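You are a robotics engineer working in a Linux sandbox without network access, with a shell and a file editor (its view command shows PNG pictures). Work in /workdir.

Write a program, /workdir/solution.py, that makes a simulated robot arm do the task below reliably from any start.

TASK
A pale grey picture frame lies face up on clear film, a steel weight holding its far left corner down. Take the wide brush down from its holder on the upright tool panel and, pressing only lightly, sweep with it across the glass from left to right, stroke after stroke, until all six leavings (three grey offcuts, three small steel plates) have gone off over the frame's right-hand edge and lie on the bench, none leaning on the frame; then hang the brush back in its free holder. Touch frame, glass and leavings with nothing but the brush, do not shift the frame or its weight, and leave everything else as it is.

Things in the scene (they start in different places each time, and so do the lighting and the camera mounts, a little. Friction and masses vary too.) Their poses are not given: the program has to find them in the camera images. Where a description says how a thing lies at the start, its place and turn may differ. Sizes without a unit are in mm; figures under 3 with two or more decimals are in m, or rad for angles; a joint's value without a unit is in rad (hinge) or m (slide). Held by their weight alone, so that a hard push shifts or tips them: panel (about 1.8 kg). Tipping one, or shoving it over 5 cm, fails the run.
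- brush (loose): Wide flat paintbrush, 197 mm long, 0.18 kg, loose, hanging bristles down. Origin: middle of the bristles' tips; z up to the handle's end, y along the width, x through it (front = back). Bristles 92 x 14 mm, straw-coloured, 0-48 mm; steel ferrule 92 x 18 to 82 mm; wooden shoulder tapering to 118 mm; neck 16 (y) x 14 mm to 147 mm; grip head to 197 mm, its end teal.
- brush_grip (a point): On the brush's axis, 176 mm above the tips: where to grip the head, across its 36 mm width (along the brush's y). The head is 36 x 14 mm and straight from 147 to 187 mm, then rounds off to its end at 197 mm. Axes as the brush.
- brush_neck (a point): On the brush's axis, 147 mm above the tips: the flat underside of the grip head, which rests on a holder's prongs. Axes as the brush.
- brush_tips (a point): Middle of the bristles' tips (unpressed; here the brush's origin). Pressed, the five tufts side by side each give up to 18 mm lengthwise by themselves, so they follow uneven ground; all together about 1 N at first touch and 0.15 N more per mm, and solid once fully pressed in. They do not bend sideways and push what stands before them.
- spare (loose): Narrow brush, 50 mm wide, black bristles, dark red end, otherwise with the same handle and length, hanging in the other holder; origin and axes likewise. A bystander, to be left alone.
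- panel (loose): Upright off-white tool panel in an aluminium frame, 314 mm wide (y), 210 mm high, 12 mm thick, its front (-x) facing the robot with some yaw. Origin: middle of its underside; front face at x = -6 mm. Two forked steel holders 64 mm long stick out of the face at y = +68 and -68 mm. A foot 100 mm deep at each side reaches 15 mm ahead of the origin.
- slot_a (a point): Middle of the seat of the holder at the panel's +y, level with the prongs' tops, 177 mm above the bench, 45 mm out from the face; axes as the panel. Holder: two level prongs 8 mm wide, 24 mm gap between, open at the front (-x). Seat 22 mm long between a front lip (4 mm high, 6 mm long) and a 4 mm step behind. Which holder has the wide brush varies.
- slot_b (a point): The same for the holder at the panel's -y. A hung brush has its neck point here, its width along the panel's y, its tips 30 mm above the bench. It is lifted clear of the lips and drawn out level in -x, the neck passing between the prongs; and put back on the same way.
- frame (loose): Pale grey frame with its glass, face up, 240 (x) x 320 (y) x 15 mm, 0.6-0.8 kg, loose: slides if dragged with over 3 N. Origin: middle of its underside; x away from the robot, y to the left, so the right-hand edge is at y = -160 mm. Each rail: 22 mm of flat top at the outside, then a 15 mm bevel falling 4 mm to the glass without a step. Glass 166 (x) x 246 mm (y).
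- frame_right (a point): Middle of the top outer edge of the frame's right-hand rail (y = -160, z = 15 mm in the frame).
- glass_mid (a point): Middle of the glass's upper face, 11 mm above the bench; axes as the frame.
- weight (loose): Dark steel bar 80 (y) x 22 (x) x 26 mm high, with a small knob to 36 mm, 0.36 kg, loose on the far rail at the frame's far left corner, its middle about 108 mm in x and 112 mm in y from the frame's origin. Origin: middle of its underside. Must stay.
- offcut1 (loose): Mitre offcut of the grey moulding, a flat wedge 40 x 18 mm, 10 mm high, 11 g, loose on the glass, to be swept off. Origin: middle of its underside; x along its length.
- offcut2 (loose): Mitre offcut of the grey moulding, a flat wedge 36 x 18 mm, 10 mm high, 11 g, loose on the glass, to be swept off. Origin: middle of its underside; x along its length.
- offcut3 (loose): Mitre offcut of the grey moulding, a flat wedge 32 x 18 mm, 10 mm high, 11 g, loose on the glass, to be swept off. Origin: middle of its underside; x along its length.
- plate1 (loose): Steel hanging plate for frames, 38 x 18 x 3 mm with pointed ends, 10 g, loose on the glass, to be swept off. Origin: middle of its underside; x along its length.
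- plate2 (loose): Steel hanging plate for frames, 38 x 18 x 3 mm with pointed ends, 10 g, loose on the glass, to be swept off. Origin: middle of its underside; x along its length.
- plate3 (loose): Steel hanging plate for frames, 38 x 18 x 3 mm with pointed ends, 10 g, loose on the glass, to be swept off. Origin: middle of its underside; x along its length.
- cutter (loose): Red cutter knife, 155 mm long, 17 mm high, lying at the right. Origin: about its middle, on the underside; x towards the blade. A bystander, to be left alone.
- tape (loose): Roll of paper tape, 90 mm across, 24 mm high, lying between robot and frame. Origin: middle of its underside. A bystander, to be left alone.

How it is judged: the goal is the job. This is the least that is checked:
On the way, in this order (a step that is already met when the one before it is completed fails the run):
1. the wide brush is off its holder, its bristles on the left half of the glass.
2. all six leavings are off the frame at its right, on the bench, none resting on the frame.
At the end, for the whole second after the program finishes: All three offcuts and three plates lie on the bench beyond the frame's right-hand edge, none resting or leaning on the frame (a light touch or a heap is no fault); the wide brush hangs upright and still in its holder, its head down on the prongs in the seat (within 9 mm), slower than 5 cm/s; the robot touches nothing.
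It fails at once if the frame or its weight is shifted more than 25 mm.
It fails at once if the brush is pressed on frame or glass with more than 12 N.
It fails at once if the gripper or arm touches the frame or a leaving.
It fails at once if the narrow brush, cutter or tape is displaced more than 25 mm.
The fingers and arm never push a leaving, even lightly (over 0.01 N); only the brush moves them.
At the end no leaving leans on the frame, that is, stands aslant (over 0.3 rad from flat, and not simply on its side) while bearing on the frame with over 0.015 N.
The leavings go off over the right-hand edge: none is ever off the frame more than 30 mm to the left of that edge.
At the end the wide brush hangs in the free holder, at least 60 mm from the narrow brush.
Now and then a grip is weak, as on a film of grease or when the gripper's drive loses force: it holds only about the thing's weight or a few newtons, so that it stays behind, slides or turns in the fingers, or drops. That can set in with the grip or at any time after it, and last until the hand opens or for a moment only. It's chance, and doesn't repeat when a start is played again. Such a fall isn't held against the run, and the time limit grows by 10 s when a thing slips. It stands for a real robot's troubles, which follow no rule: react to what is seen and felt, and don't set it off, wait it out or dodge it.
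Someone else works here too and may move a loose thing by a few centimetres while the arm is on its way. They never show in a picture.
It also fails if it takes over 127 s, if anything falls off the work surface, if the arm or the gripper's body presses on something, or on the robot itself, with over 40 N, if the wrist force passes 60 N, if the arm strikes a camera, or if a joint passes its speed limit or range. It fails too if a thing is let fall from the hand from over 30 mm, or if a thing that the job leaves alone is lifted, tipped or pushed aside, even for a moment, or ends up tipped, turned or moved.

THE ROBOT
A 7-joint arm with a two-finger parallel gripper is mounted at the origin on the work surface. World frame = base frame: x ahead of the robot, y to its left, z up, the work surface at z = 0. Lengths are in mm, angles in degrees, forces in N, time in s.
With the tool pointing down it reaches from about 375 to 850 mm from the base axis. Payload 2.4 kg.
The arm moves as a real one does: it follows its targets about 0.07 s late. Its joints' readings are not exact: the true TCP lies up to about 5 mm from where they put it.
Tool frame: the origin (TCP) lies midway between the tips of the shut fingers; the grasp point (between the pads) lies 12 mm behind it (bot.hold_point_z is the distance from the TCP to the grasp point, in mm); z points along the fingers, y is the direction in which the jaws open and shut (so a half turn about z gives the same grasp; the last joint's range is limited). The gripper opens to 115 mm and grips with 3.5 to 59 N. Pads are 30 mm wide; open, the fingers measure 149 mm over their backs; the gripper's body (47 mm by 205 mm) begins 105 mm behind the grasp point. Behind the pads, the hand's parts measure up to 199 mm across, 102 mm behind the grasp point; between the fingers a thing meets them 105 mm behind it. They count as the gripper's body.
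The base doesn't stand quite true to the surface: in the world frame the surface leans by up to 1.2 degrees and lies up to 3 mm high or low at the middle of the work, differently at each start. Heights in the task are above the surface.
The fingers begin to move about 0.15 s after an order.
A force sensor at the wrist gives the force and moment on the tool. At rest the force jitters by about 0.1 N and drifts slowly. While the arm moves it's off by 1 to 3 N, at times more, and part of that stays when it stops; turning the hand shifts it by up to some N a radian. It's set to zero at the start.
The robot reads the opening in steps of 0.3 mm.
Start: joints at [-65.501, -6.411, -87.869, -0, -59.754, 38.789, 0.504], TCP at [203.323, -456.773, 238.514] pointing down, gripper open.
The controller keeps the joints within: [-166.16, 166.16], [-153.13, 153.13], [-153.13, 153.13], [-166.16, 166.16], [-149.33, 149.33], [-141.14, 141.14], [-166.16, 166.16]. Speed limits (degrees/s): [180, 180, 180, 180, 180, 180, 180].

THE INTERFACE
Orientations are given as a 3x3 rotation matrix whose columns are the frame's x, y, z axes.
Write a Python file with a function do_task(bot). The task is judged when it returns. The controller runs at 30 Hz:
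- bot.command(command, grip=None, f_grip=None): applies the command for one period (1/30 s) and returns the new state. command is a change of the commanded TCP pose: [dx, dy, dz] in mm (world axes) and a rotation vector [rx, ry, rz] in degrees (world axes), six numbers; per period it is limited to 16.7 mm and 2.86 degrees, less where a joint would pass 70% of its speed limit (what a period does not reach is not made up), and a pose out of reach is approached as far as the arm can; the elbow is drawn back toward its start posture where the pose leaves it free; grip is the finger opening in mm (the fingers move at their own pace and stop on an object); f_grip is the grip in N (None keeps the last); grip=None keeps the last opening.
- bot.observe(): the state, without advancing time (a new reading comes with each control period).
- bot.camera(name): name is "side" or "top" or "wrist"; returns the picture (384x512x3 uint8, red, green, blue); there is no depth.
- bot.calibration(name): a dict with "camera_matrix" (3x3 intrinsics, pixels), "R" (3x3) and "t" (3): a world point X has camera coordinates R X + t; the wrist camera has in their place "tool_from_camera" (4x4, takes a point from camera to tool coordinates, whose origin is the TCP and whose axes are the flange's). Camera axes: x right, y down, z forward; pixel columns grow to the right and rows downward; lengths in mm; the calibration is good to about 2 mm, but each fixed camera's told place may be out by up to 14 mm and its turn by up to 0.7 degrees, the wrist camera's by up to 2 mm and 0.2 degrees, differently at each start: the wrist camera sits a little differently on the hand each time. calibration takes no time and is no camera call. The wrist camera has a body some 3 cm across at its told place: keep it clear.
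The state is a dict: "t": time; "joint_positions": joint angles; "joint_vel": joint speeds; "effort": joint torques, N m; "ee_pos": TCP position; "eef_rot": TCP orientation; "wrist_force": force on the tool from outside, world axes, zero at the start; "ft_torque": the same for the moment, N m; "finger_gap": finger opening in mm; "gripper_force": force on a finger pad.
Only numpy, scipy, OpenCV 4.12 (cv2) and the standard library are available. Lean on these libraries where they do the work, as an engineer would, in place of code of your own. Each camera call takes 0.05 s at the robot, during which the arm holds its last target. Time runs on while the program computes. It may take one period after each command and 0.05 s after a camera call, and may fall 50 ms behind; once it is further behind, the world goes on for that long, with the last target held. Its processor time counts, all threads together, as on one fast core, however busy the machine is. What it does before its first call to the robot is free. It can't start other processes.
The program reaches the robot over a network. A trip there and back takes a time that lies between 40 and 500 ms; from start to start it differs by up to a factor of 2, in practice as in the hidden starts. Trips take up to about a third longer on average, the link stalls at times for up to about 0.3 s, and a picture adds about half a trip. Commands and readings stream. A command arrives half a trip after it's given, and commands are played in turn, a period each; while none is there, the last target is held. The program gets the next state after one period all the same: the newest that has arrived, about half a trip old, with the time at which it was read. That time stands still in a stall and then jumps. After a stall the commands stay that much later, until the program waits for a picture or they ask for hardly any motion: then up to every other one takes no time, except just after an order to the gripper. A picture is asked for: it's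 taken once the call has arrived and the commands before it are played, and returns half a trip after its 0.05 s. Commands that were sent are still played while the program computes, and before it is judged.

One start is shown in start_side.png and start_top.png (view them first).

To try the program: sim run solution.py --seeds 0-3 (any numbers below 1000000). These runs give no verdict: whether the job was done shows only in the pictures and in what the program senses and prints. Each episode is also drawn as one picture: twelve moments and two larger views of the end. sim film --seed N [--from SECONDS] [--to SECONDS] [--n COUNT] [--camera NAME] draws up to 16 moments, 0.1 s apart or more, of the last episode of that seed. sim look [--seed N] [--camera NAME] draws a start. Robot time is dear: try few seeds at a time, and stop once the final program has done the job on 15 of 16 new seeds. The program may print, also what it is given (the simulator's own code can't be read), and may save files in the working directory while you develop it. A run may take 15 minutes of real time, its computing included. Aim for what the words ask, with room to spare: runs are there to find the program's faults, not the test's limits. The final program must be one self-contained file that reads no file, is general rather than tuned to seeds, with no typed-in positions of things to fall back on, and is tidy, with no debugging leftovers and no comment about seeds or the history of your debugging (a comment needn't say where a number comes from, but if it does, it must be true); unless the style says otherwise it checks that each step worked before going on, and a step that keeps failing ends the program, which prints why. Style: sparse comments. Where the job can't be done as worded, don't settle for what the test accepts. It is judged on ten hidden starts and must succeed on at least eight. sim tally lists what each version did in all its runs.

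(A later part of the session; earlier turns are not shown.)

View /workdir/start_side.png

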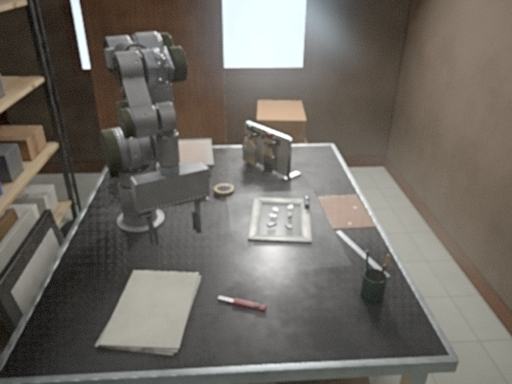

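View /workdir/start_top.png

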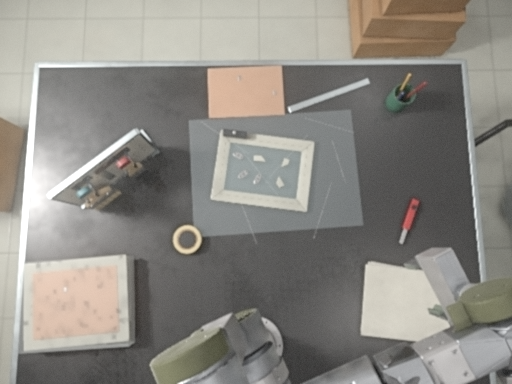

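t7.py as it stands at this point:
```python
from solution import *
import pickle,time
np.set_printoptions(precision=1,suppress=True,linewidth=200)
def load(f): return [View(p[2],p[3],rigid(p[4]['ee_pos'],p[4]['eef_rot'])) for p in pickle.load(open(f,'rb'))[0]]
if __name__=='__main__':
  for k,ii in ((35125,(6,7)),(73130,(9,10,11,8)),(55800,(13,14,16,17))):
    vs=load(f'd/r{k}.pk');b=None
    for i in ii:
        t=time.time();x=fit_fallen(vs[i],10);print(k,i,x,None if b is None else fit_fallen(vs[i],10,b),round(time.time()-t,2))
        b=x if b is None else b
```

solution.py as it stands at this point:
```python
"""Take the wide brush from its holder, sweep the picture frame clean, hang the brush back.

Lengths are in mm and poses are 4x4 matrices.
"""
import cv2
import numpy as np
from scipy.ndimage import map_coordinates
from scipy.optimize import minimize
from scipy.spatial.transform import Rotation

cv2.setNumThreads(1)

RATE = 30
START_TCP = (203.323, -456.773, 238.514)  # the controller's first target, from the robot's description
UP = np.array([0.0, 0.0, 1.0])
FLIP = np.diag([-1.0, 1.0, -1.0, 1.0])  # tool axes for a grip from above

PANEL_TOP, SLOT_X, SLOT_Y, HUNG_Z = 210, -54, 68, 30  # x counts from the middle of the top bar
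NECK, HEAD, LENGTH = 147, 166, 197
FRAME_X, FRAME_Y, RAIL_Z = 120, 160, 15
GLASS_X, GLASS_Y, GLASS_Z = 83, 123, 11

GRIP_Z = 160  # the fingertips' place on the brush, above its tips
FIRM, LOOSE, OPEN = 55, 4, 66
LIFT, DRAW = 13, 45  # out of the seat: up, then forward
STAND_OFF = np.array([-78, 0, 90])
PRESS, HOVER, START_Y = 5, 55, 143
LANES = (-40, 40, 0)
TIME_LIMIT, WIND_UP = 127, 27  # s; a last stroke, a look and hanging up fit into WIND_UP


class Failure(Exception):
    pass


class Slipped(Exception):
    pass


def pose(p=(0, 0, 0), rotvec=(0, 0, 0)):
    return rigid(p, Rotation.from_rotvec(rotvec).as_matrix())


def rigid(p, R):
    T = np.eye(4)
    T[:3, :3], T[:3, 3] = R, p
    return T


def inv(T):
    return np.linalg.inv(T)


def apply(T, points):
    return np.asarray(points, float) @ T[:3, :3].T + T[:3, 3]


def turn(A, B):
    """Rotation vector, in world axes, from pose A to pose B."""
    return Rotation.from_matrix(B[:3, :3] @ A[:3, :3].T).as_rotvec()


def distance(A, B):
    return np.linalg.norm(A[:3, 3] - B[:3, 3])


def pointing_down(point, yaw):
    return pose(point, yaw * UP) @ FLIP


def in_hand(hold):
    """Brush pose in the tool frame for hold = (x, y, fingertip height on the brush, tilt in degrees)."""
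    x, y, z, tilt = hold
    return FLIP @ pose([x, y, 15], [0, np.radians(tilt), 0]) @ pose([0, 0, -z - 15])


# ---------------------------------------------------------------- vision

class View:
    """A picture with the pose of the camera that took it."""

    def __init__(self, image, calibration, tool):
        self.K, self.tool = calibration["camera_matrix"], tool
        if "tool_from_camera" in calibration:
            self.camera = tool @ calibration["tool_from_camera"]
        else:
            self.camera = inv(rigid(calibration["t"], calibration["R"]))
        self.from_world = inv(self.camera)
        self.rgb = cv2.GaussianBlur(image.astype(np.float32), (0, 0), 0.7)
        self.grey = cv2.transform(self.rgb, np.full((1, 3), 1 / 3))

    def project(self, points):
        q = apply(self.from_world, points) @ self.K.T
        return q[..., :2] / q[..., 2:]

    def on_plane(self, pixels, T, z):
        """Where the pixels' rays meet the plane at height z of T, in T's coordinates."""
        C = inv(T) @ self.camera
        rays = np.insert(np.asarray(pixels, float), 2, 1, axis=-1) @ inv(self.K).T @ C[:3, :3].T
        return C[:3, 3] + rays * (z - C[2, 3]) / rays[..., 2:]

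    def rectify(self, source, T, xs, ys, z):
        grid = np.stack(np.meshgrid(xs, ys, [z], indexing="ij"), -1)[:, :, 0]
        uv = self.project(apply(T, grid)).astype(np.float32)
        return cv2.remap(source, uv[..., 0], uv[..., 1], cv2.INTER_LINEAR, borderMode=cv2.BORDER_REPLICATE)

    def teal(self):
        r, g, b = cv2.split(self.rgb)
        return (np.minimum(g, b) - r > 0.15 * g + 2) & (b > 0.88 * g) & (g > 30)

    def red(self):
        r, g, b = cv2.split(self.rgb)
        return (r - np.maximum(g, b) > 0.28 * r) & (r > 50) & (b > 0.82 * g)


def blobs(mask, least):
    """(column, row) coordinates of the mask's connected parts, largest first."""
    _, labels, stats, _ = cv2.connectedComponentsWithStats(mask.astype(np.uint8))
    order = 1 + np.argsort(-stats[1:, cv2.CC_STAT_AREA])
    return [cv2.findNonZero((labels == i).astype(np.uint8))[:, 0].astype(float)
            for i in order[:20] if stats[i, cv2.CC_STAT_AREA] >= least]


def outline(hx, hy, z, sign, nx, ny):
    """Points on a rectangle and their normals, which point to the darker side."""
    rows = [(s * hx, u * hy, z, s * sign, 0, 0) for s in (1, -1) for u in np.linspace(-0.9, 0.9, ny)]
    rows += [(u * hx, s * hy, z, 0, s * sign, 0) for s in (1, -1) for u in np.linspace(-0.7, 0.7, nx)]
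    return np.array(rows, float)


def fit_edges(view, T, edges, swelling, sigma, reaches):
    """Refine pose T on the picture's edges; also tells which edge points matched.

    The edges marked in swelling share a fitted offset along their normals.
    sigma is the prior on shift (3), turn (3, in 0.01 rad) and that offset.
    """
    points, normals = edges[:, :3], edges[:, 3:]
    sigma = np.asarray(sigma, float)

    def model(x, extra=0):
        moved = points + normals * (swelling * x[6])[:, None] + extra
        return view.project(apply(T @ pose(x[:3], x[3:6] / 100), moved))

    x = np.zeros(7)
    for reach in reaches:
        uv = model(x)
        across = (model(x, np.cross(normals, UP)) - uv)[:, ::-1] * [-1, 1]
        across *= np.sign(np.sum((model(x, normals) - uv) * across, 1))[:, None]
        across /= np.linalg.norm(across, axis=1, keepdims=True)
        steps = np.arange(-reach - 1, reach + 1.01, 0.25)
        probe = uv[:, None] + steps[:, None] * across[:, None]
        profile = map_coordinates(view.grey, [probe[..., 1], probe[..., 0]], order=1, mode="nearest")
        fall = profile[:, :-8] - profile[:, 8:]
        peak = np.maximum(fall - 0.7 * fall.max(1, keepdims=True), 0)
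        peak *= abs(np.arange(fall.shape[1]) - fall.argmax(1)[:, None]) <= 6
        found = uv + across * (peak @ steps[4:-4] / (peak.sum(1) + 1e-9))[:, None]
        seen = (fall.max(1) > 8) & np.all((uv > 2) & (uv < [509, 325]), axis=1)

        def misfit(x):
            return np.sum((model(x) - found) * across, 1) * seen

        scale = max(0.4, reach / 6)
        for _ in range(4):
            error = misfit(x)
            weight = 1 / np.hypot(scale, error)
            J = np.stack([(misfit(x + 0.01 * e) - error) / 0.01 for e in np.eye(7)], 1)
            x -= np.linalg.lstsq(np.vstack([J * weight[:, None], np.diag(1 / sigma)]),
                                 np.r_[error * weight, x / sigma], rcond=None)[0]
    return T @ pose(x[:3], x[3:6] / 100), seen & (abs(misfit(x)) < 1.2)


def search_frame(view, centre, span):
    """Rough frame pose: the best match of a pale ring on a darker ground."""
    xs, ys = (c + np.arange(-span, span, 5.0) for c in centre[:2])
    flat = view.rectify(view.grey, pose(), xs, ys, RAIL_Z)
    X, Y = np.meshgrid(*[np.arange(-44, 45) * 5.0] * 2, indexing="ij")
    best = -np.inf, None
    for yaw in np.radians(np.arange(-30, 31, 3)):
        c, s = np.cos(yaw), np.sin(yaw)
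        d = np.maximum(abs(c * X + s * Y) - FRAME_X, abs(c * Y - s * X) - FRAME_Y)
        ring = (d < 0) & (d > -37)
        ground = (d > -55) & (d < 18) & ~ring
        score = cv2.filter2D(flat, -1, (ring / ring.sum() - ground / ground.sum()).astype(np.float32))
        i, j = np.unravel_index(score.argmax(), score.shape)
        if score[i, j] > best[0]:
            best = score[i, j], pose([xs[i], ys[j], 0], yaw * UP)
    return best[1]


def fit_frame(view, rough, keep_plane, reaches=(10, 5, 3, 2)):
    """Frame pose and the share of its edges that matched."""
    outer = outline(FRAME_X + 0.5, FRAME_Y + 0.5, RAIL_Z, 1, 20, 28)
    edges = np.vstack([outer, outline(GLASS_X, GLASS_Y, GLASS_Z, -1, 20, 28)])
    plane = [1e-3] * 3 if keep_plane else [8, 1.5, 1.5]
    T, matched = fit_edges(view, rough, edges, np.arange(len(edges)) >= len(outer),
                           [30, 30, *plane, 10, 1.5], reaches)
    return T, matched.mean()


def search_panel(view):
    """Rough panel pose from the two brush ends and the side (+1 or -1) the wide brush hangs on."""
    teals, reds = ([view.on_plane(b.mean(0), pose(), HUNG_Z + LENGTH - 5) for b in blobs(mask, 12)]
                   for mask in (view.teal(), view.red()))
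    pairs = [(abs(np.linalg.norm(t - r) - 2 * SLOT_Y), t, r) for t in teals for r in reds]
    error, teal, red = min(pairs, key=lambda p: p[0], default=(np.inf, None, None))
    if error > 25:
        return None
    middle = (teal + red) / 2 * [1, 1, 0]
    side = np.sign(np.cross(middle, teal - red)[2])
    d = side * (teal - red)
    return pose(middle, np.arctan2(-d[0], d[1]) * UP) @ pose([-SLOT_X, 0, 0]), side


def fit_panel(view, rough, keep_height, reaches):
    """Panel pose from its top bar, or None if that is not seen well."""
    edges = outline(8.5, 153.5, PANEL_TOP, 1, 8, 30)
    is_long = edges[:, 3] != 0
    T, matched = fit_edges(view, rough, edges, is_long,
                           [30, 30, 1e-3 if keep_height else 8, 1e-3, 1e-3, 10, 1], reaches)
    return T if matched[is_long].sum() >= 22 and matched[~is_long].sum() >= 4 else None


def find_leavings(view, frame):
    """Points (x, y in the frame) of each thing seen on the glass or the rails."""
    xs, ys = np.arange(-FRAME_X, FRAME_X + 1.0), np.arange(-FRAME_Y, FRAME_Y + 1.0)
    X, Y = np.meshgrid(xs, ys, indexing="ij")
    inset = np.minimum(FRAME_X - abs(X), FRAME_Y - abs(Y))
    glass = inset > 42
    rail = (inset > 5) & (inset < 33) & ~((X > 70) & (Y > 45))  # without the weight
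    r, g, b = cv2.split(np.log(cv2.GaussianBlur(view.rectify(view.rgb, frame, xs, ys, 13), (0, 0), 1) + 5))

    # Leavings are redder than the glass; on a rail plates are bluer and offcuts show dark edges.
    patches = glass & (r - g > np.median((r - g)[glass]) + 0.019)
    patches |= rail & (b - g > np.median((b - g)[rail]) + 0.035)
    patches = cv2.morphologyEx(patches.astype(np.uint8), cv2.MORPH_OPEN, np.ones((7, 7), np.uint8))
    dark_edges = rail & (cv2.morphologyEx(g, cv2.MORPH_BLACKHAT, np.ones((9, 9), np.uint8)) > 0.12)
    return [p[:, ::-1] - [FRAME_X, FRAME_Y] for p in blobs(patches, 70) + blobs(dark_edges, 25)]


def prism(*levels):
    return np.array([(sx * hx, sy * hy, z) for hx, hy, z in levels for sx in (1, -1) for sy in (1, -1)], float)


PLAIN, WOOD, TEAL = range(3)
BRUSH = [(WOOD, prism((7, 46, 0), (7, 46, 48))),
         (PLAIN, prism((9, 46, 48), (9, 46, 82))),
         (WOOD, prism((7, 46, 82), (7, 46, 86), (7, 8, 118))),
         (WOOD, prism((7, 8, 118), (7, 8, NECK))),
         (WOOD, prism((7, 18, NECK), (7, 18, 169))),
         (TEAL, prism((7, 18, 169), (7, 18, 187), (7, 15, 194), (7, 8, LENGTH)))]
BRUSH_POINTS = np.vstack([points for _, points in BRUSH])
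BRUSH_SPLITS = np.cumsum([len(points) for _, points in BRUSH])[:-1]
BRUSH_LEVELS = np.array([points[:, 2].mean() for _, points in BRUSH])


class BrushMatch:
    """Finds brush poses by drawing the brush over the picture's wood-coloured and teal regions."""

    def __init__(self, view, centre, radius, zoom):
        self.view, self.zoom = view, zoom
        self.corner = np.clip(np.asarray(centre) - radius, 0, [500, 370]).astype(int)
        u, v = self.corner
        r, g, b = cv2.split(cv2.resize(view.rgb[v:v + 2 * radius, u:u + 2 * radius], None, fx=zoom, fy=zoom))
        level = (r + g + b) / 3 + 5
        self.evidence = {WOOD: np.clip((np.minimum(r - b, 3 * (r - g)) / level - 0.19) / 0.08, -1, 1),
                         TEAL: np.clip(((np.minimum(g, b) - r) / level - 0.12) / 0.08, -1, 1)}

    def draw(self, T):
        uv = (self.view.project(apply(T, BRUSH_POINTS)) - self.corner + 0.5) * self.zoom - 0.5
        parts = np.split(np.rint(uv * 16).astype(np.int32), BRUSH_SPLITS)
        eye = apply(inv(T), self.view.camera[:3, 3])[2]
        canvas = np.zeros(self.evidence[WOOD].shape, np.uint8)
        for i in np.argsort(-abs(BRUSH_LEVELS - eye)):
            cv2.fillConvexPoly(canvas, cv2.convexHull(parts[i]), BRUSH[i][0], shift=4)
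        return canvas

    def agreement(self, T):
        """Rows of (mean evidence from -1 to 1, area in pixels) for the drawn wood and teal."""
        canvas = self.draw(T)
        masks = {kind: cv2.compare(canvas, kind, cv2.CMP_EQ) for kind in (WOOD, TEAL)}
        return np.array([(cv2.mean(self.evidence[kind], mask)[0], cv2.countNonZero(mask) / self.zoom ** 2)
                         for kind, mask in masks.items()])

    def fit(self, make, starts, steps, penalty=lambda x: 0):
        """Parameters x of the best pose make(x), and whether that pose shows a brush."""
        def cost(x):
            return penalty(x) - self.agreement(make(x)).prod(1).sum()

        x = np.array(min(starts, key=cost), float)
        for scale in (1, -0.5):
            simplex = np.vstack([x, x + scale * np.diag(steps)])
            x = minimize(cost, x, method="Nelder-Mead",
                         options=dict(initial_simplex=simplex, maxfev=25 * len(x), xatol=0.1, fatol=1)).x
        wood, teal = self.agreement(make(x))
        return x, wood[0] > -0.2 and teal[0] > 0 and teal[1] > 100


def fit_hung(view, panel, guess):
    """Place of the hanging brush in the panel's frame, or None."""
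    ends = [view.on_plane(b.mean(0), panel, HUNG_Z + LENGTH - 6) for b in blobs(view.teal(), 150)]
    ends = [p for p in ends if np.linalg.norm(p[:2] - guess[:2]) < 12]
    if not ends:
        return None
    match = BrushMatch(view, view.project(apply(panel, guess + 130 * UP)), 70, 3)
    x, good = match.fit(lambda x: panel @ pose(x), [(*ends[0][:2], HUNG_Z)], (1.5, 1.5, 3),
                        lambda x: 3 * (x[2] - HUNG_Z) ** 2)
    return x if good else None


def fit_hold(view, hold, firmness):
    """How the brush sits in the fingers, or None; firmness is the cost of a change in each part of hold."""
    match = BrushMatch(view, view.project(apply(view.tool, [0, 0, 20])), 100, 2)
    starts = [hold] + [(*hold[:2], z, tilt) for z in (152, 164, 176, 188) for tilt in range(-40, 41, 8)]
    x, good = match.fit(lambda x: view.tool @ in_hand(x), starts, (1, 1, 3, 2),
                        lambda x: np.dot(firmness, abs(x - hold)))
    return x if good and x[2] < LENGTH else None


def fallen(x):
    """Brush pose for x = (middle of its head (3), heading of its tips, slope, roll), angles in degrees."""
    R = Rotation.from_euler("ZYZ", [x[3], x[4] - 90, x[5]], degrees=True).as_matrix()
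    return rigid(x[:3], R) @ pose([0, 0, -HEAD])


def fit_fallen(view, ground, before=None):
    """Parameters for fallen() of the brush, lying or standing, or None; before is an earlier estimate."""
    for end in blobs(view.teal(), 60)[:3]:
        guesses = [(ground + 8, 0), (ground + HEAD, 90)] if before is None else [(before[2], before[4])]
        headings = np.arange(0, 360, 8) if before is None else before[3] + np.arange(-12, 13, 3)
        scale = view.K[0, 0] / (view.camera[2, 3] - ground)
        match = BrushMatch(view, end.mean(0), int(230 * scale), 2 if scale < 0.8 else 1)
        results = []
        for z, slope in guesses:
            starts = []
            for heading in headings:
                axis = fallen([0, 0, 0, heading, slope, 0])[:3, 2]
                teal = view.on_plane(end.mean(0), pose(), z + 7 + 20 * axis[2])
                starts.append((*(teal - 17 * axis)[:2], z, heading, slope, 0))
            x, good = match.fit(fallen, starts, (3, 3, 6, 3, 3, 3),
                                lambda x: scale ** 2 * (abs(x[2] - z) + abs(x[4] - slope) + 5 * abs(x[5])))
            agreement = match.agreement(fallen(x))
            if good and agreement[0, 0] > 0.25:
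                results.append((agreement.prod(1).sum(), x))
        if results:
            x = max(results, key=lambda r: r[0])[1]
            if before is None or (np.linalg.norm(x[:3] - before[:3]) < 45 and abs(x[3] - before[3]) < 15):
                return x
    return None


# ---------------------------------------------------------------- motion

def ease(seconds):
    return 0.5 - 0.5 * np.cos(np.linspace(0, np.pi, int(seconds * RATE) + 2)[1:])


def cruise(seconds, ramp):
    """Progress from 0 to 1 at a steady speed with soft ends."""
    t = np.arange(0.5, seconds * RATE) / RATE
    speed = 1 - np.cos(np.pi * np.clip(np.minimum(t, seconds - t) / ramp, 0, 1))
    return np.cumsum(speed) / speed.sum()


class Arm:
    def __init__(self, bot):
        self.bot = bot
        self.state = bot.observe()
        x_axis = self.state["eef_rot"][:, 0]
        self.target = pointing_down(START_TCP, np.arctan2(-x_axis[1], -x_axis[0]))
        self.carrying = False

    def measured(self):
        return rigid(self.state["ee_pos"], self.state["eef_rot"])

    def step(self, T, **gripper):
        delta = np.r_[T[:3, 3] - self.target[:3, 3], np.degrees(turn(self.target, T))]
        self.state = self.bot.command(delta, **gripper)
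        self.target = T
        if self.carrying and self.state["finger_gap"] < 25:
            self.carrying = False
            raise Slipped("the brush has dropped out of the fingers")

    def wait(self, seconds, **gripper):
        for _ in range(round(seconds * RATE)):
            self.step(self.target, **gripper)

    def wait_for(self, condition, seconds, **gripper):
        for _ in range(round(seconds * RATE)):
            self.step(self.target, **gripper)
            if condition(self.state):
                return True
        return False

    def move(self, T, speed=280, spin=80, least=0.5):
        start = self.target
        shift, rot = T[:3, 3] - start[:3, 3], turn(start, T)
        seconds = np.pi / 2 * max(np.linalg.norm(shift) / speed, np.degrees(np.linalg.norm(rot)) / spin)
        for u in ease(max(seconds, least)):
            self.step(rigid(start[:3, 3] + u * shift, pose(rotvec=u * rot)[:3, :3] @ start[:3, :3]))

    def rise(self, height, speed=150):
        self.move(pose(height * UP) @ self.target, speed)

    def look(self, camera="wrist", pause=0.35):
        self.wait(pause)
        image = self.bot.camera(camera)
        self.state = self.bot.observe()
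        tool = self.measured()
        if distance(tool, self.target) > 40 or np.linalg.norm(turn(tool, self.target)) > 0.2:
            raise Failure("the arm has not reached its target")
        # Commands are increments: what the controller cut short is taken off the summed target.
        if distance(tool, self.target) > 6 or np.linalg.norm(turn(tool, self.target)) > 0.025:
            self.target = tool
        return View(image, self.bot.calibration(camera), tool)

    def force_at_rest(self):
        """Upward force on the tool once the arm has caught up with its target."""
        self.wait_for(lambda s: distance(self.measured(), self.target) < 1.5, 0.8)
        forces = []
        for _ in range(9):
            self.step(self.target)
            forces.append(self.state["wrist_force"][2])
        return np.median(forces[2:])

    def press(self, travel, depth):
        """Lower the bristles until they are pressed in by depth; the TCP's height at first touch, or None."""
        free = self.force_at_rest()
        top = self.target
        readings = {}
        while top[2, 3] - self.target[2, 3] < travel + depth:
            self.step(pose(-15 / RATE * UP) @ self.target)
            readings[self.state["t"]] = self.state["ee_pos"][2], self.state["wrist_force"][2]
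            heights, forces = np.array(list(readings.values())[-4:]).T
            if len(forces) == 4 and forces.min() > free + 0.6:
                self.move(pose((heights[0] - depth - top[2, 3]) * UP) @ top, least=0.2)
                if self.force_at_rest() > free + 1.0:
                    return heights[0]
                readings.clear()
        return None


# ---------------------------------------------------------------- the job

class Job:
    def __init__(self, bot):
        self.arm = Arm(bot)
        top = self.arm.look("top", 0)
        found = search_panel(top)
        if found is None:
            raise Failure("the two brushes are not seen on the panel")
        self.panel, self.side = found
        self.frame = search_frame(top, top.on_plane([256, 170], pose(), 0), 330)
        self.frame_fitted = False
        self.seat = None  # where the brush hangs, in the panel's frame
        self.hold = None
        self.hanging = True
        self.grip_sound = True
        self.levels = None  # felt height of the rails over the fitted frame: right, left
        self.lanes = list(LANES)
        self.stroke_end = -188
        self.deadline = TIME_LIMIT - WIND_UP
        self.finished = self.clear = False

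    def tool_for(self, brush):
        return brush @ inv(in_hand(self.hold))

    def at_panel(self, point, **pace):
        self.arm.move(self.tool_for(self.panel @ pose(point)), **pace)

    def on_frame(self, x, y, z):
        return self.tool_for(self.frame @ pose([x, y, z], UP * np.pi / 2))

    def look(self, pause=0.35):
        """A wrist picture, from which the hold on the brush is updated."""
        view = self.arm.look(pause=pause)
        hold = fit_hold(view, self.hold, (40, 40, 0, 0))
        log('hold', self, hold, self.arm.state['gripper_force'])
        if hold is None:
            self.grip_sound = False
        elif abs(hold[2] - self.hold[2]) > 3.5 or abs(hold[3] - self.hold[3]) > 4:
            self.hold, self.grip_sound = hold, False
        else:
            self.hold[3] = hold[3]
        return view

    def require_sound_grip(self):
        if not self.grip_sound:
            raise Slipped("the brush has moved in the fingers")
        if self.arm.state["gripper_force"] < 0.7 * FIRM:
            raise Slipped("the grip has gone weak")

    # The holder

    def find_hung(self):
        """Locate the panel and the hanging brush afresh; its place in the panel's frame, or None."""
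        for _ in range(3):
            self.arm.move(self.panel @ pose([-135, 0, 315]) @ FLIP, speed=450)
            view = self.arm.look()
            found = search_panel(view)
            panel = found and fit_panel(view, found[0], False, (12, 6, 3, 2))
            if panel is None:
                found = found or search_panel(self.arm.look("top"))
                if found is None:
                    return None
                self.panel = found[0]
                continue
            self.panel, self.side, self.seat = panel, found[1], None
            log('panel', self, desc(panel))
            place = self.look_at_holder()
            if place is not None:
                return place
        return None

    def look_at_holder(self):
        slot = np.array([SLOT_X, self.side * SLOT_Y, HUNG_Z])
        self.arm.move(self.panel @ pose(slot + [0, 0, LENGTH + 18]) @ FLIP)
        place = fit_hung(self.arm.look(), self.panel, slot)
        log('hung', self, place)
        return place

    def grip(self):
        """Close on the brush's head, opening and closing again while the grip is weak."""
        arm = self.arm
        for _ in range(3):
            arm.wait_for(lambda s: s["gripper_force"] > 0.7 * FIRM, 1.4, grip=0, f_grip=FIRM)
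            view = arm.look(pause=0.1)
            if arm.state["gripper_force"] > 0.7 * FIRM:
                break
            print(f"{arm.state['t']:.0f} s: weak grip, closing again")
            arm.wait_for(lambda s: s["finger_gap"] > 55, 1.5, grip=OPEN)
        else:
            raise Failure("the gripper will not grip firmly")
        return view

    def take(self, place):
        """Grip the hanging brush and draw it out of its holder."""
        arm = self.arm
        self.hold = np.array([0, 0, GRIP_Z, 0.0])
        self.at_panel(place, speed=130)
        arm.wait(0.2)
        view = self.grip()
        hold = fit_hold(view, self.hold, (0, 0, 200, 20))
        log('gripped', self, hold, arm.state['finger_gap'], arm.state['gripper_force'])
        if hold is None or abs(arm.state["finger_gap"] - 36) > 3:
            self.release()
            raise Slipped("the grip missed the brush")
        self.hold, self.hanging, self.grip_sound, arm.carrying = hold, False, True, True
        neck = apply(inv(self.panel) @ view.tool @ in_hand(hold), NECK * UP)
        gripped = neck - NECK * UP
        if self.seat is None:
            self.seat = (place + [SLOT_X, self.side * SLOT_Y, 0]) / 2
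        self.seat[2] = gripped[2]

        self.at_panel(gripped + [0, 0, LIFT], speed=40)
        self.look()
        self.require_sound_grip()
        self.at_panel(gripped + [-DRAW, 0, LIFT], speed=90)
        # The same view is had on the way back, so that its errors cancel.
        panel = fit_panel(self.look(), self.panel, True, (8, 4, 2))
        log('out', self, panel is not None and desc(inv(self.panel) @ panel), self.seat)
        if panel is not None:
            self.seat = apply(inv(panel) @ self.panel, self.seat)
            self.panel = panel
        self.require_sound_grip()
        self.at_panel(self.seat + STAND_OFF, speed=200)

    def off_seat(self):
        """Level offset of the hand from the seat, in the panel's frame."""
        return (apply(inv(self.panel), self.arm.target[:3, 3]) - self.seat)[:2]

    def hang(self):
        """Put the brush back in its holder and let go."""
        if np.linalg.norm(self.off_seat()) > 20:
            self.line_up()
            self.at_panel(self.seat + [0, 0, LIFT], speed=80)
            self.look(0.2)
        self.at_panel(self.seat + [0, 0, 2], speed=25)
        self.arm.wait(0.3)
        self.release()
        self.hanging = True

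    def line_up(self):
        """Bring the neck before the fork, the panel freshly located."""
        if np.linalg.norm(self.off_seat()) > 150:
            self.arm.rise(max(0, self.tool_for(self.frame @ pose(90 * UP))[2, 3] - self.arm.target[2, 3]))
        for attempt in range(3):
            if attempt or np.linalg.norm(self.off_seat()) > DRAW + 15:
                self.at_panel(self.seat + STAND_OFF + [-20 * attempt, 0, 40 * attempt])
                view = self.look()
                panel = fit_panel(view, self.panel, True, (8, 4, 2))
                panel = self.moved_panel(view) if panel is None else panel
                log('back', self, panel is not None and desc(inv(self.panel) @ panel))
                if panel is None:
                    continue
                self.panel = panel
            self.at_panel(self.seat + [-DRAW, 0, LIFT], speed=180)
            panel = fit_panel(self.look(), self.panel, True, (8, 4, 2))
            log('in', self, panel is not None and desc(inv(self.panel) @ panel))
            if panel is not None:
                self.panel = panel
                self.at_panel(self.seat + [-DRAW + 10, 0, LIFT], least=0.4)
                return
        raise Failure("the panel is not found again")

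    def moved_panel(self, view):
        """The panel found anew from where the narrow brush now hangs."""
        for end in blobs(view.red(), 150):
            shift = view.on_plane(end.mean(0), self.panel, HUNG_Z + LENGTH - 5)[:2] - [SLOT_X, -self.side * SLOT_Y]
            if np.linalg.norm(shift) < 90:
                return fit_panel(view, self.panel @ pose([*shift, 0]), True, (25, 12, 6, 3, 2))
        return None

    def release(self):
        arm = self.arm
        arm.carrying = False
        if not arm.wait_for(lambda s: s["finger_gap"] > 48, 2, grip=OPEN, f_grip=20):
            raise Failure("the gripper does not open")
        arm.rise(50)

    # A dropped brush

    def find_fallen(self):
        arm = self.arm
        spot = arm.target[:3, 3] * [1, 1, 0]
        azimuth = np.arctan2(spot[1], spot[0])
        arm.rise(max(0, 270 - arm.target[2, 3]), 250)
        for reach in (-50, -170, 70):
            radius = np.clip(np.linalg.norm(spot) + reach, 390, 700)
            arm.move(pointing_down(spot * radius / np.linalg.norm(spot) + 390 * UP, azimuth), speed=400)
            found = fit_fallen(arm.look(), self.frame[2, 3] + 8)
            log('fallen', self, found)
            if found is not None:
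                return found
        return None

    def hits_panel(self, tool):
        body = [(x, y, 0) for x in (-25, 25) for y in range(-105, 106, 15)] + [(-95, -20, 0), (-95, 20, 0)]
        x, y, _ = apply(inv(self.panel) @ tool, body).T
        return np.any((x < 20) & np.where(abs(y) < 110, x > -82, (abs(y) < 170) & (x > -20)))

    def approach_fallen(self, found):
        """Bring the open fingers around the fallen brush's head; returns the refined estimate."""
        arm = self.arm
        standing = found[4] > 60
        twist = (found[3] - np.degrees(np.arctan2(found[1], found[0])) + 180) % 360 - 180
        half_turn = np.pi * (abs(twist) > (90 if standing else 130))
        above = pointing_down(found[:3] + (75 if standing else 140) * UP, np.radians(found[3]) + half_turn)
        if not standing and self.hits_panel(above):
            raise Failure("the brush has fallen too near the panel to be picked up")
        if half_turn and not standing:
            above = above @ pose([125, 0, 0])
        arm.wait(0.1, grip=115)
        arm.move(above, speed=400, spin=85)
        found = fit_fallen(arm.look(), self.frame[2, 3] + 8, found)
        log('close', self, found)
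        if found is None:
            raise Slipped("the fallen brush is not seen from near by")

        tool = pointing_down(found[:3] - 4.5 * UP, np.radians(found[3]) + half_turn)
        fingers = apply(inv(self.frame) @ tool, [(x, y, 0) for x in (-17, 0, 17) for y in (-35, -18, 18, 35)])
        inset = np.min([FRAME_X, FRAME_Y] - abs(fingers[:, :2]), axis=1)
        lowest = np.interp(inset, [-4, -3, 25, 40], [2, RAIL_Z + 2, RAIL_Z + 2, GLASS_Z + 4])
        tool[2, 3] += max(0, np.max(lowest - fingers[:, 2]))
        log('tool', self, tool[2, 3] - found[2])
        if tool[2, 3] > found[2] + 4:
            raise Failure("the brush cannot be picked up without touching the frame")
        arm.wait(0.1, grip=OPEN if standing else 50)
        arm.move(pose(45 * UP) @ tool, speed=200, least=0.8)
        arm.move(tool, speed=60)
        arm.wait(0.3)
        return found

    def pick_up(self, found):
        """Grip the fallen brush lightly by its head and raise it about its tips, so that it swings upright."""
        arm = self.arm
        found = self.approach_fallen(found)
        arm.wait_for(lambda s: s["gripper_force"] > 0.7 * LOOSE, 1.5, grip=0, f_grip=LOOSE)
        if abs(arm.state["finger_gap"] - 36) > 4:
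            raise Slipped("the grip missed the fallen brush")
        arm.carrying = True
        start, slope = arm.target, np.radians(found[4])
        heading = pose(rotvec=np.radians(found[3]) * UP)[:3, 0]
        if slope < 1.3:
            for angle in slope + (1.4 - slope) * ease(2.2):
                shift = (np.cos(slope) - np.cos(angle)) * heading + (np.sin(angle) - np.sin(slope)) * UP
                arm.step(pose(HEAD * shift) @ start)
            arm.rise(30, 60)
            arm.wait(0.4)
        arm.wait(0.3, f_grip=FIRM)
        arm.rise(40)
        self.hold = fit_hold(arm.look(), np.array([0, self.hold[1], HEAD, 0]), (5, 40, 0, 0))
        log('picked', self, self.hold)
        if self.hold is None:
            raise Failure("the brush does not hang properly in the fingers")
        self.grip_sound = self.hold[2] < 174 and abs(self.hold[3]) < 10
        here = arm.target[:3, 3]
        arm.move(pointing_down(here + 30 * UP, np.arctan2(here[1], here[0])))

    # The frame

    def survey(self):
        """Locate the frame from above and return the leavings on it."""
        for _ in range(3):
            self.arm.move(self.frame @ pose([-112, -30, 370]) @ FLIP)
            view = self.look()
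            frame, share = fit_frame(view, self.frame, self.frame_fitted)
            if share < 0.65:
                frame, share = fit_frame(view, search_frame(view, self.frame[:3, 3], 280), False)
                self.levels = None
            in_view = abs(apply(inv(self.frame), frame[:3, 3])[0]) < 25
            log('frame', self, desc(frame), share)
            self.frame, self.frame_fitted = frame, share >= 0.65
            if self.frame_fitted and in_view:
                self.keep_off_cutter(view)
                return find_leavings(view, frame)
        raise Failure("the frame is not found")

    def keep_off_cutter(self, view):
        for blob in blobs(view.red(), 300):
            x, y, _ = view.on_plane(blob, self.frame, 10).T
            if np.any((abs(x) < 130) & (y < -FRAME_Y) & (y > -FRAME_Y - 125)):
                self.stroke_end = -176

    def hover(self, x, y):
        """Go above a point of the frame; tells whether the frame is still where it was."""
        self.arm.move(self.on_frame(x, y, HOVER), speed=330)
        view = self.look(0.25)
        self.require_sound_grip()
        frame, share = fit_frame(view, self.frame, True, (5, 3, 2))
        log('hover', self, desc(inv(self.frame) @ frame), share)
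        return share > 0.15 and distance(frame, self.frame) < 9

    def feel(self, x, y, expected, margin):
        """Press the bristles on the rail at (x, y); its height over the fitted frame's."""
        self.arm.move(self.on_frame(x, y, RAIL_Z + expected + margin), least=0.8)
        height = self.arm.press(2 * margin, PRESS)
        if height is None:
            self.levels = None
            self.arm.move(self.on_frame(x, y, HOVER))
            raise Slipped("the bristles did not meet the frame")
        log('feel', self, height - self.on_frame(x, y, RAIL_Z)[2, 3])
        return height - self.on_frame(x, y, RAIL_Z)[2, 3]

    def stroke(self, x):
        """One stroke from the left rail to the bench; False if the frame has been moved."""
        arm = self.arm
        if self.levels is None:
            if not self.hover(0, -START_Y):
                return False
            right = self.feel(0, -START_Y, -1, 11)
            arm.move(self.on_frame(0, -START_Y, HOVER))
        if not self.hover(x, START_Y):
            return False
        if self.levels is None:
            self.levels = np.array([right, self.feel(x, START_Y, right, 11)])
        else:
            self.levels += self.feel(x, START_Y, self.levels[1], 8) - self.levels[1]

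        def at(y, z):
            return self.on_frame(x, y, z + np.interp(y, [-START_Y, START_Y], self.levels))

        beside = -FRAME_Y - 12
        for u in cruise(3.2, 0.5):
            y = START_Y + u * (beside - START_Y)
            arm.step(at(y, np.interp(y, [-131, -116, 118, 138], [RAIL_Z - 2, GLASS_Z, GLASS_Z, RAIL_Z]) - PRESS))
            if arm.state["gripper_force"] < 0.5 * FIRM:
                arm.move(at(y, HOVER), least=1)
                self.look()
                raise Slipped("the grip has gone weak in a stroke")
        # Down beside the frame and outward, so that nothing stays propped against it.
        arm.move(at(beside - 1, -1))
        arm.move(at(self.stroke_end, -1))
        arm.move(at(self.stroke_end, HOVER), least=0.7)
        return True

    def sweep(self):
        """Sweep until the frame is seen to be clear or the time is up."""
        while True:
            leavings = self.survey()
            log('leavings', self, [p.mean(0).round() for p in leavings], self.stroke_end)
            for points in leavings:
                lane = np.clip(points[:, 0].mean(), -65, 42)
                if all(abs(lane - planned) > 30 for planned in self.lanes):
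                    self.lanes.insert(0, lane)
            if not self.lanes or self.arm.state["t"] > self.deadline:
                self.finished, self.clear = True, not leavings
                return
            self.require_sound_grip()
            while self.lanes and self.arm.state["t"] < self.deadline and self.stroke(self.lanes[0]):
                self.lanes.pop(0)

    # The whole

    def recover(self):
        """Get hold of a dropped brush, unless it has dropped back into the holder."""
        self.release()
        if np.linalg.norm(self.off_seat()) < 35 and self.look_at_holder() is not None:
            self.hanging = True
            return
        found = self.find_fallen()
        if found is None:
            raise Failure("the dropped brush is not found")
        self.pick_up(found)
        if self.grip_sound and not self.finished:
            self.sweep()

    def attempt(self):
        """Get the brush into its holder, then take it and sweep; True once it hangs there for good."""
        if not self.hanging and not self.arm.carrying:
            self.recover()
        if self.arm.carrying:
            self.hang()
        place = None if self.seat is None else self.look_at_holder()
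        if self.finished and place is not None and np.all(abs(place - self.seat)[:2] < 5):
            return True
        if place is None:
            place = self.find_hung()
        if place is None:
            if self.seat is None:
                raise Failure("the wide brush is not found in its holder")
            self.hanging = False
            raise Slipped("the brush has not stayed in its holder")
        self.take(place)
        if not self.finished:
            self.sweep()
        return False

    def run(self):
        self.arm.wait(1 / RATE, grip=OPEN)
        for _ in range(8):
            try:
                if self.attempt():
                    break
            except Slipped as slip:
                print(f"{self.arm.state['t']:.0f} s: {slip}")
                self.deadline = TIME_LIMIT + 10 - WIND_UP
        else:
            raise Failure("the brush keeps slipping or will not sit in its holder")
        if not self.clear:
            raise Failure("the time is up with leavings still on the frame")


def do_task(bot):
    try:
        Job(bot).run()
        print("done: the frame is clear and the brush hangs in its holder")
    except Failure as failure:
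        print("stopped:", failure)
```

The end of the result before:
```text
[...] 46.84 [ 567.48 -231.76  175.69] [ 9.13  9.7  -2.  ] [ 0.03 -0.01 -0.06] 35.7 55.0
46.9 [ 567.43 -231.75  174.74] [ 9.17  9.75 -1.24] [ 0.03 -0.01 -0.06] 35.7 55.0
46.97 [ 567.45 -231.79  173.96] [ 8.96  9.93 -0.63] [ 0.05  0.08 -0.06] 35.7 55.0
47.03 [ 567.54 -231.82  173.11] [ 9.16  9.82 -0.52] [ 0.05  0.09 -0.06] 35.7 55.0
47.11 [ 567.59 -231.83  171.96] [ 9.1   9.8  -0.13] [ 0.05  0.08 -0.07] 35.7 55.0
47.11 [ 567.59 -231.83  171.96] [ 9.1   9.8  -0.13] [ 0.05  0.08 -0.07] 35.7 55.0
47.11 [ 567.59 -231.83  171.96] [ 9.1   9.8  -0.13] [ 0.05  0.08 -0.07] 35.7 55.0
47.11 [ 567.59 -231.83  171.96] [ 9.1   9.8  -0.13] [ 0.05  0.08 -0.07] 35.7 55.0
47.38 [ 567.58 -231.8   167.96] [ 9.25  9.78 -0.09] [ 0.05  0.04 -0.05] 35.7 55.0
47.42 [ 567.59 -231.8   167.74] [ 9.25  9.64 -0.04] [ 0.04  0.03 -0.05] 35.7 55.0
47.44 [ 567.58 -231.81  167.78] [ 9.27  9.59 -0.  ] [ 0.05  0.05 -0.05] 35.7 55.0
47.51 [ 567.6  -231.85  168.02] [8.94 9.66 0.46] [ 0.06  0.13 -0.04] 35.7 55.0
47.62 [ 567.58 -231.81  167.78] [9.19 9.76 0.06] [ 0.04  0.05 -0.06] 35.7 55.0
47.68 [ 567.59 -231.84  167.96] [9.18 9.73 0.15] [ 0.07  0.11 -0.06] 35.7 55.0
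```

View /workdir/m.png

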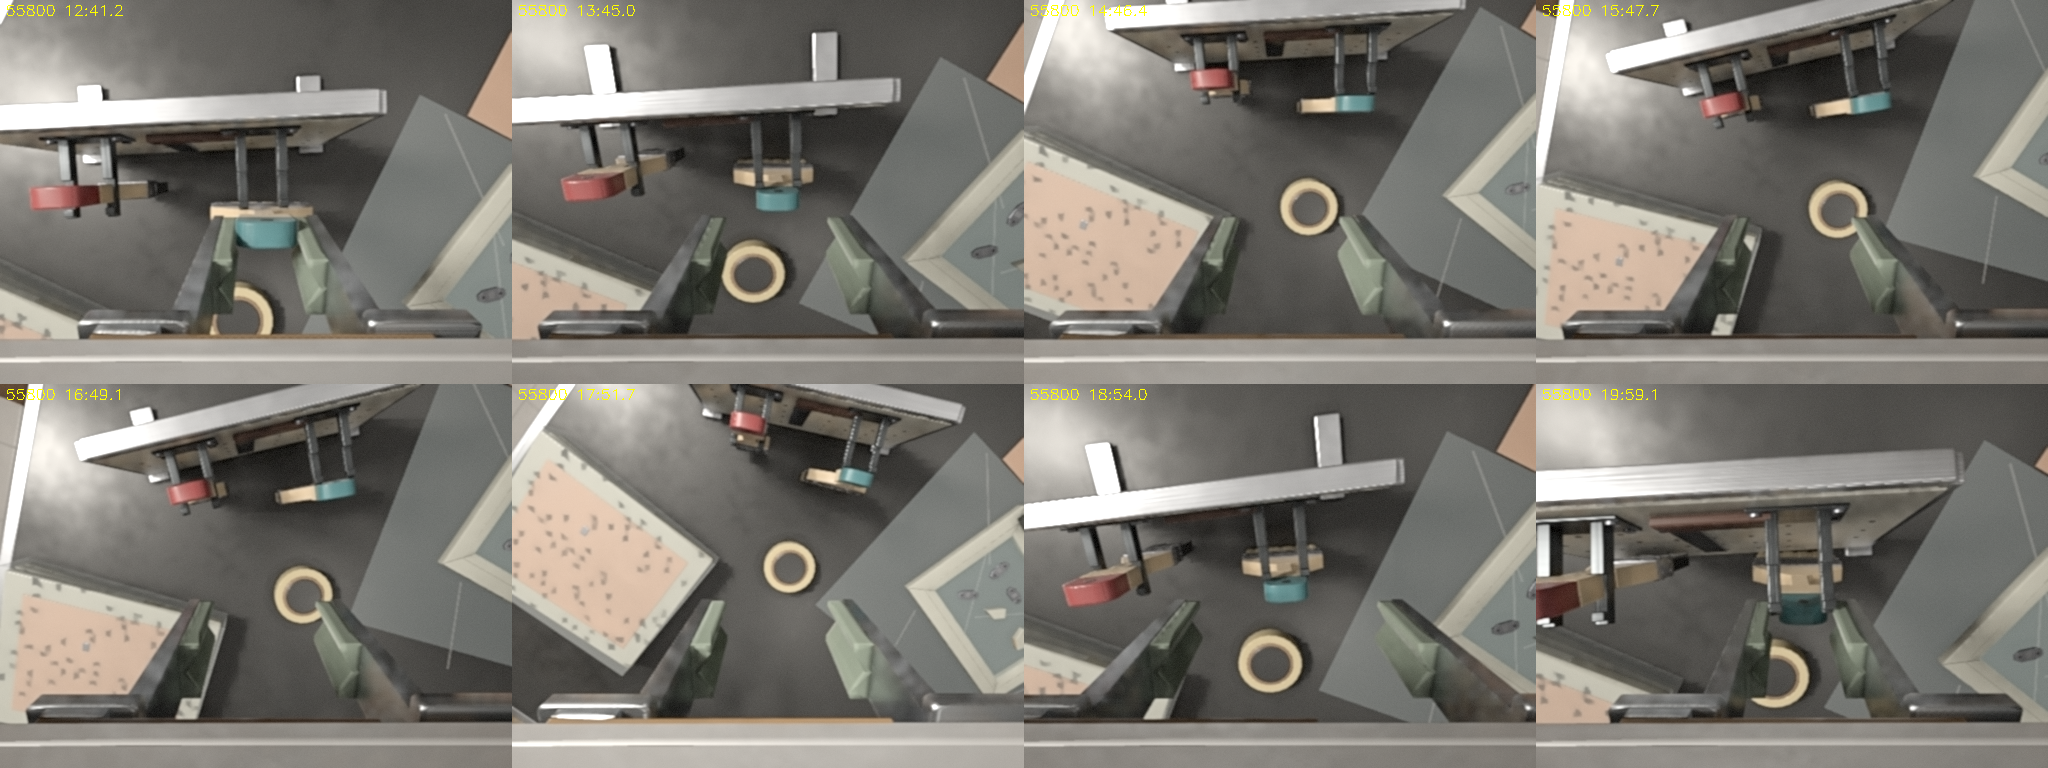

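```bash
cd /workdir; cat > ed.py <<'E'
s=open('solution.py').read()
def between(a,b,new):
    global s
    i=s.index(a);j=s.index(b,i);s=s[:i]+new+s[j:]
def rep(a,b):
    global s
    assert s.count(a)==1,a
    s=s.replace(a,b)
E
cat ed.py - > p3.py <<'E'
rep("LIFT, DRAW = 13, 45","LIFT, DRAW = 11, 45")
between('''            x, good = match.fit(fallen, starts''','''        if results:''','''
            def unlikely(x):
                buried = max(0, ground - 15 - fallen(x)[2, 3])
                return scale ** 2 * (abs(x[2] - z) + abs(x[4] - slope) + 5 * abs(x[5]) + 20 * buried)

            x, good = match.fit(fallen, starts, (3, 3, 6, 3, 3, 3), unlikely)
            agreement = match.agreement(fallen(x))
            if good and agreement[0, 0] > 0.1:
                results.append((agreement.prod(1).sum() - unlikely(x), x))
''')
rep("teal[0] > 0 and teal[1] > 100","teal[0] > 0 and teal[1] > 50")
between('    def force_at_rest(self):','# ---------------------------------------------------------------- the job','''    def force_at_rest(self):
        """Force on the tool once the arm has caught up with its target."""
        self.wait_for(lambda s: distance(self.measured(), self.target) < 1.5, 0.8)
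        forces = []
        for _ in range(9):
            self.step(self.target)
            forces.append(self.state["wrist_force"])
        return np.median(forces[2:], axis=0)

    def press(self, travel):
        """Lower the bristles until they are lightly pressed; the TCP's height at first touch, or None."""
        free = self.force_at_rest()[2]
        top = self.target
        readings = {}
        while top[2, 3] - self.target[2, 3] < travel + PRESS:
            self.step(pose(-15 / RATE * UP) @ self.target)
            readings[self.state["t"]] = self.state["ee_pos"][2], self.state["wrist_force"][2]
            heights, forces = np.array(list(readings.values())[-5:]).T
            if len(forces) == 5 and forces[1:].min() > free + 0.55:
                touch = heights[:2].mean()
                self.move(pose((touch - PRESS - top[2, 3]) * UP) @ top, least=0.2)
                if self.force_at_rest()[2] > free + 1.0:
                    return touch
                readings.clear()
        return None


''')
between('    def require_sound_grip(self):','    def look_at_holder(self):','''    def require_sound_grip(self):
        if not self.grip_sound:
            raise Slipped("the brush has moved in the fingers")
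        if self.arm.state["gripper_force"] < 0.7 * FIRM:
            self.grip_sound = False
            raise Slipped("the grip has gone weak")

    def fit_to_hang(self):
        return abs(self.hold[2] - GRIP_Z) < 10 and abs(self.hold[3]) < 7

    def grip(self):
        """Close on the upright brush's head, again if the grip is weak; the picture of the hold."""
        arm = self.arm
        for _ in range(3):
            arm.wait_for(lambda s: s["gripper_force"] > 0.7 * FIRM, 1.4, grip=0, f_grip=FIRM)
            view = arm.look(pause=0.1)
            if arm.state["gripper_force"] > 0.7 * FIRM or arm.state["finger_gap"] < 30:
                break
            print(f"{arm.state['t']:.0f} s: weak grip, closing again")
            self.open()
        else:
            raise Failure("the gripper will not grip firmly")
        hold = fit_hold(view, self.hold, (0, 0, 200, 20))
        log('gripped', self, hold, arm.state['finger_gap'], arm.state['gripper_force'])
        if hold is None or abs(arm.state["finger_gap"] - 36) > 3:
            self.release()
            raise Slipped("the grip missed the brush")
        self.hold, self.hanging, self.grip_sound, arm.carrying = hold, False, True, True
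        return view

    def open(self):
        self.arm.carrying = False
        if not self.arm.wait_for(lambda s: s["finger_gap"] > 52, 2, grip=OPEN):
            raise Failure("the gripper does not open")

    def release(self):
        self.open()
        self.arm.rise(50)

    # The holder

    def find_hung(self):
        """Locate the panel and the hanging brush afresh; its place in the panel's frame, or None."""
        rough = self.panel
        for _ in range(3):
            self.arm.move(rough @ pose([-135, 0, 315]) @ FLIP, speed=400)
            view = self.arm.look()
            found = search_panel(view)
            panel = found and fit_panel(view, found[0], False, (12, 6, 3, 2))
            if panel is None:
                found = found or search_panel(self.arm.look("top"))
                if found is None:
                    return None
                rough = found[0]
                continue
            self.panel = rough = panel
            self.side = found[1]
            log('panel', self, desc(panel))
            place = self.look_at_holder()
            if place is not None:
                self.seat = (place + [SLOT_X, self.side * SLOT_Y, HUNG_Z]) / 2
                return place
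        return None

''')
between('    def grip(self):\n        """Close on the brush\'s head, opening','        self.at_panel(gripped + [0, 0, LIFT]','''    def take(self, place):
        """Grip the hanging brush and draw it out of its holder."""
        self.hold = np.array([0, 0, GRIP_Z, 0.0])
        self.at_panel(place, speed=130)
        self.arm.wait(0.2)
        view = self.grip()
        gripped = apply(inv(self.panel) @ view.tool @ in_hand(self.hold), NECK * UP) - NECK * UP
        self.seat[2] = gripped[2]

''')
between('    def off_seat(self):','    def moved_panel(self','''    def from_seat(self):
        """Level distance of the hand from the seat."""
        return np.linalg.norm((apply(inv(self.panel), self.arm.target[:3, 3]) - self.seat)[:2])

    def hang(self):
        """Put the brush back in its holder and let go."""
        arm = self.arm
        if self.from_seat() > 20:
            self.line_up()
            free = arm.state["wrist_force"]
            self.at_panel(self.seat + [-DRAW + 10, 0, LIFT], least=0.4)
            self.at_panel(self.seat + [-19, 0, LIFT], speed=50)
            push = (free - arm.force_at_rest()) @ self.panel[:3, 0]
            log('push', self, push)
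            if push > 2.2:
                self.at_panel(self.seat + [-DRAW, 0, LIFT])
                self.grip_sound, self.hold_in_doubt = False, True
                raise Slipped("the neck does not enter the fork")
            self.at_panel(self.seat + [0, 0, LIFT], speed=60)
            self.look(0.2)
        self.at_panel(self.seat + [0, 0, 2.5], speed=25)
        arm.wait(0.3)
        self.release()
        self.hanging = True

    def line_up(self):
        """Bring the neck before the fork, the panel freshly located."""
        if self.from_seat() > 150:
            self.lift_clear(90)
        for attempt in range(3):
            if attempt or self.from_seat() > DRAW + 15:
                self.at_panel(self.seat + STAND_OFF + [-20 * attempt, 0, 40 * attempt])
                view = self.look()
                panel = fit_panel(view, self.panel, True, (8, 4, 2))
                panel = self.moved_panel(view) if panel is None else panel
                log('back', self, panel is not None and desc(inv(self.panel) @ panel))
                if panel is None:
                    continue
                self.panel = panel
            self.at_panel(self.seat + [-DRAW, 0, LIFT], speed=180)
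            panel = fit_panel(self.look(), self.panel, True, (8, 4, 2))
            log('in', self, panel is not None and desc(inv(self.panel) @ panel))
            if not self.fit_to_hang():
                self.grip_sound = False
                raise Slipped("the brush has moved too far in the fingers to be hung up")
            if panel is not None:
                self.panel = panel
                return
        raise Failure("the panel is not found again")

    def lift_clear(self, height):
        tips = (inv(self.frame) @ self.arm.target @ in_hand(self.hold))[2, 3]
        if tips < height - 5:
            self.arm.rise(height - tips)

''')
between('''    def release(self):
        arm = self.arm''','    def find_fallen(self):','''    # A slipped or dropped brush

    def regrip(self):
        """Stand the brush on its bristles on the left rail and take a fresh grip."""
        arm = self.arm
        x, y = -20, FRAME_Y - 11
        if self.from_seat() < DRAW + 15:
            self.at_panel(self.seat + STAND_OFF, speed=200)
        self.lift_clear(HOVER)
        over_frame = np.all(abs(apply(inv(self.frame), arm.target[:3, 3])[:2]) < [FRAME_X, FRAME_Y + 40])
        if not (self.frame_fitted and over_frame and self.hover(x, y)):
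            self.survey()
            self.hover(x, y)
        level = -1 if self.levels is None else self.levels[1]
        self.feel(x, y, level, 16)
        self.open()
        self.hold = np.array([0, self.hold[1], GRIP_Z, 0])
        arm.move(self.on_frame(x, y, RAIL_Z + level - PRESS), speed=60, spin=40)
        arm.wait(0.2)
        self.grip()
        self.hold_in_doubt = False
        self.lift_clear(HOVER)

''')
rep('''        if not standing and self.hits_panel(above):
''','''        if self.hits_panel(above, standing):
''')
between('    def hits_panel(self, tool):','        x, y, _ = apply(inv(self.panel)','''    def hits_panel(self, tool, standing):
        """Whether the hand, lowered from this pose to the brush, would meet the panel or its holders."""
        if standing:
            body = [(x, y, 0) for x in (-12, 12) for y in (-45, 0, 45)]
        else:
            body = [(x, y, 0) for x in (-25, 25) for y in range(-105, 106, 15)] + [(-95, -20, 0), (-95, 20, 0)]
''')
rep('''        self.grip_sound = self.hold[2] < 174 and abs(self.hold[3]) < 10
''','''        self.grip_sound, self.hold_in_doubt = False, True
''')
rep('''        self.grip_sound = True
        self.levels''','''        self.grip_sound, self.hold_in_doubt = True, False
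        self.levels''')
rep("return abs(self.hold[2] - GRIP_Z) < 10 and","return not self.hold_in_doubt and abs(self.hold[2] - GRIP_Z) < 10 and")
rep('''        view = self.look(0.25)
        self.require_sound_grip()
        frame, share = fit_frame(view,''','''        frame, share = fit_frame(self.look(0.25),''')
rep('''            right = self.feel(''','''            self.require_sound_grip()
            right = self.feel(''')
rep('''        if self.levels is None:
            self.levels = np.array''','''        self.require_sound_grip()
        if self.levels is None:
            self.levels = np.array''')
rep("press(2 * margin, PRESS)","press(2 * margin)")
rep('''            self.levels = None
            self.arm.move(self.on_frame(x, y, HOVER))''','''            self.grip_sound = False
            self.lift_clear(HOVER)''')
rep('''                self.look()
                raise Slipped("the grip has gone weak in''','''                self.grip_sound = False
                raise Slipped("the grip has gone weak in''')
between('        if np.linalg.norm(self.off_seat()) < 35','    def run(self):','''        if self.from_seat() < 35 and self.look_at_holder() is not None:
            self.hanging = True
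            return
        found = self.find_fallen()
        if found is None:
            raise Failure("the dropped brush is not found")
        self.pick_up(found)

    def carry_on(self):
        """With the brush in hand: renew a bad grip, sweep, and hang the brush up."""
        near_holder = self.from_seat() < DRAW + 15
        hang_as_is = self.from_seat() < 20 or ((near_holder or self.finished) and self.fit_to_hang())
        if not self.grip_sound and not hang_as_is:
            self.regrip()
        if self.grip_sound and not self.finished:
            self.sweep()
        self.hang()

    def attempt(self):
        """Go on from wherever the brush is; True once it hangs in its holder for good."""
        if not self.hanging and not self.arm.carrying:
            self.recover()
        if self.arm.carrying:
            self.carry_on()
        place = None if self.seat is None else self.look_at_holder()
        if self.finished and place is not None and np.all(abs(place - self.seat)[:2] < 5):
            return True
        if place is None:
            place = self.find_hung()
        if place is None:
            if self.seat is None:
                raise Failure("the wide brush is not found in its holder")
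            self.hanging = False
            raise Slipped("the brush has not stayed in its holder")
        self.take(place)
        return False

''')
rep("for _ in range(8):","for _ in range(10):")
open('solution.py','w').write(s)
E
python3 p3.py; python3 - <<'E'
import sys;sys.path.insert(0,'/workdir')
from t7 import *
for k,ii in ((35125,(-1,)),(73130,(9,10)),(55800,(7,8,17,18))):
    vs=load(f'/workdir/d/r{k}.pk')
    for i in ii: print(k,i,fit_fallen(vs[i],10))
E
```

```text
35125 -1 [438.4 219.8 173.7 217.5  90.3   0.2]
73130 9 [496.8  52.5 173.7  98.5  91.4  -1. ]
73130 10 [499.6  57.2 171.3  96.   90.   -0.5]
55800 7 [674.7 -95.6  18.1 178.1  -0.1   0.1]
55800 8 [672.5 -98.2  23.6 179.3  -3.1   1.1]
55800 17 [512.1 337.8 173.2  25.2  90.   -0.6]
55800 18 [515.1 341.  178.3 209.5  88.7  -0.1]
```

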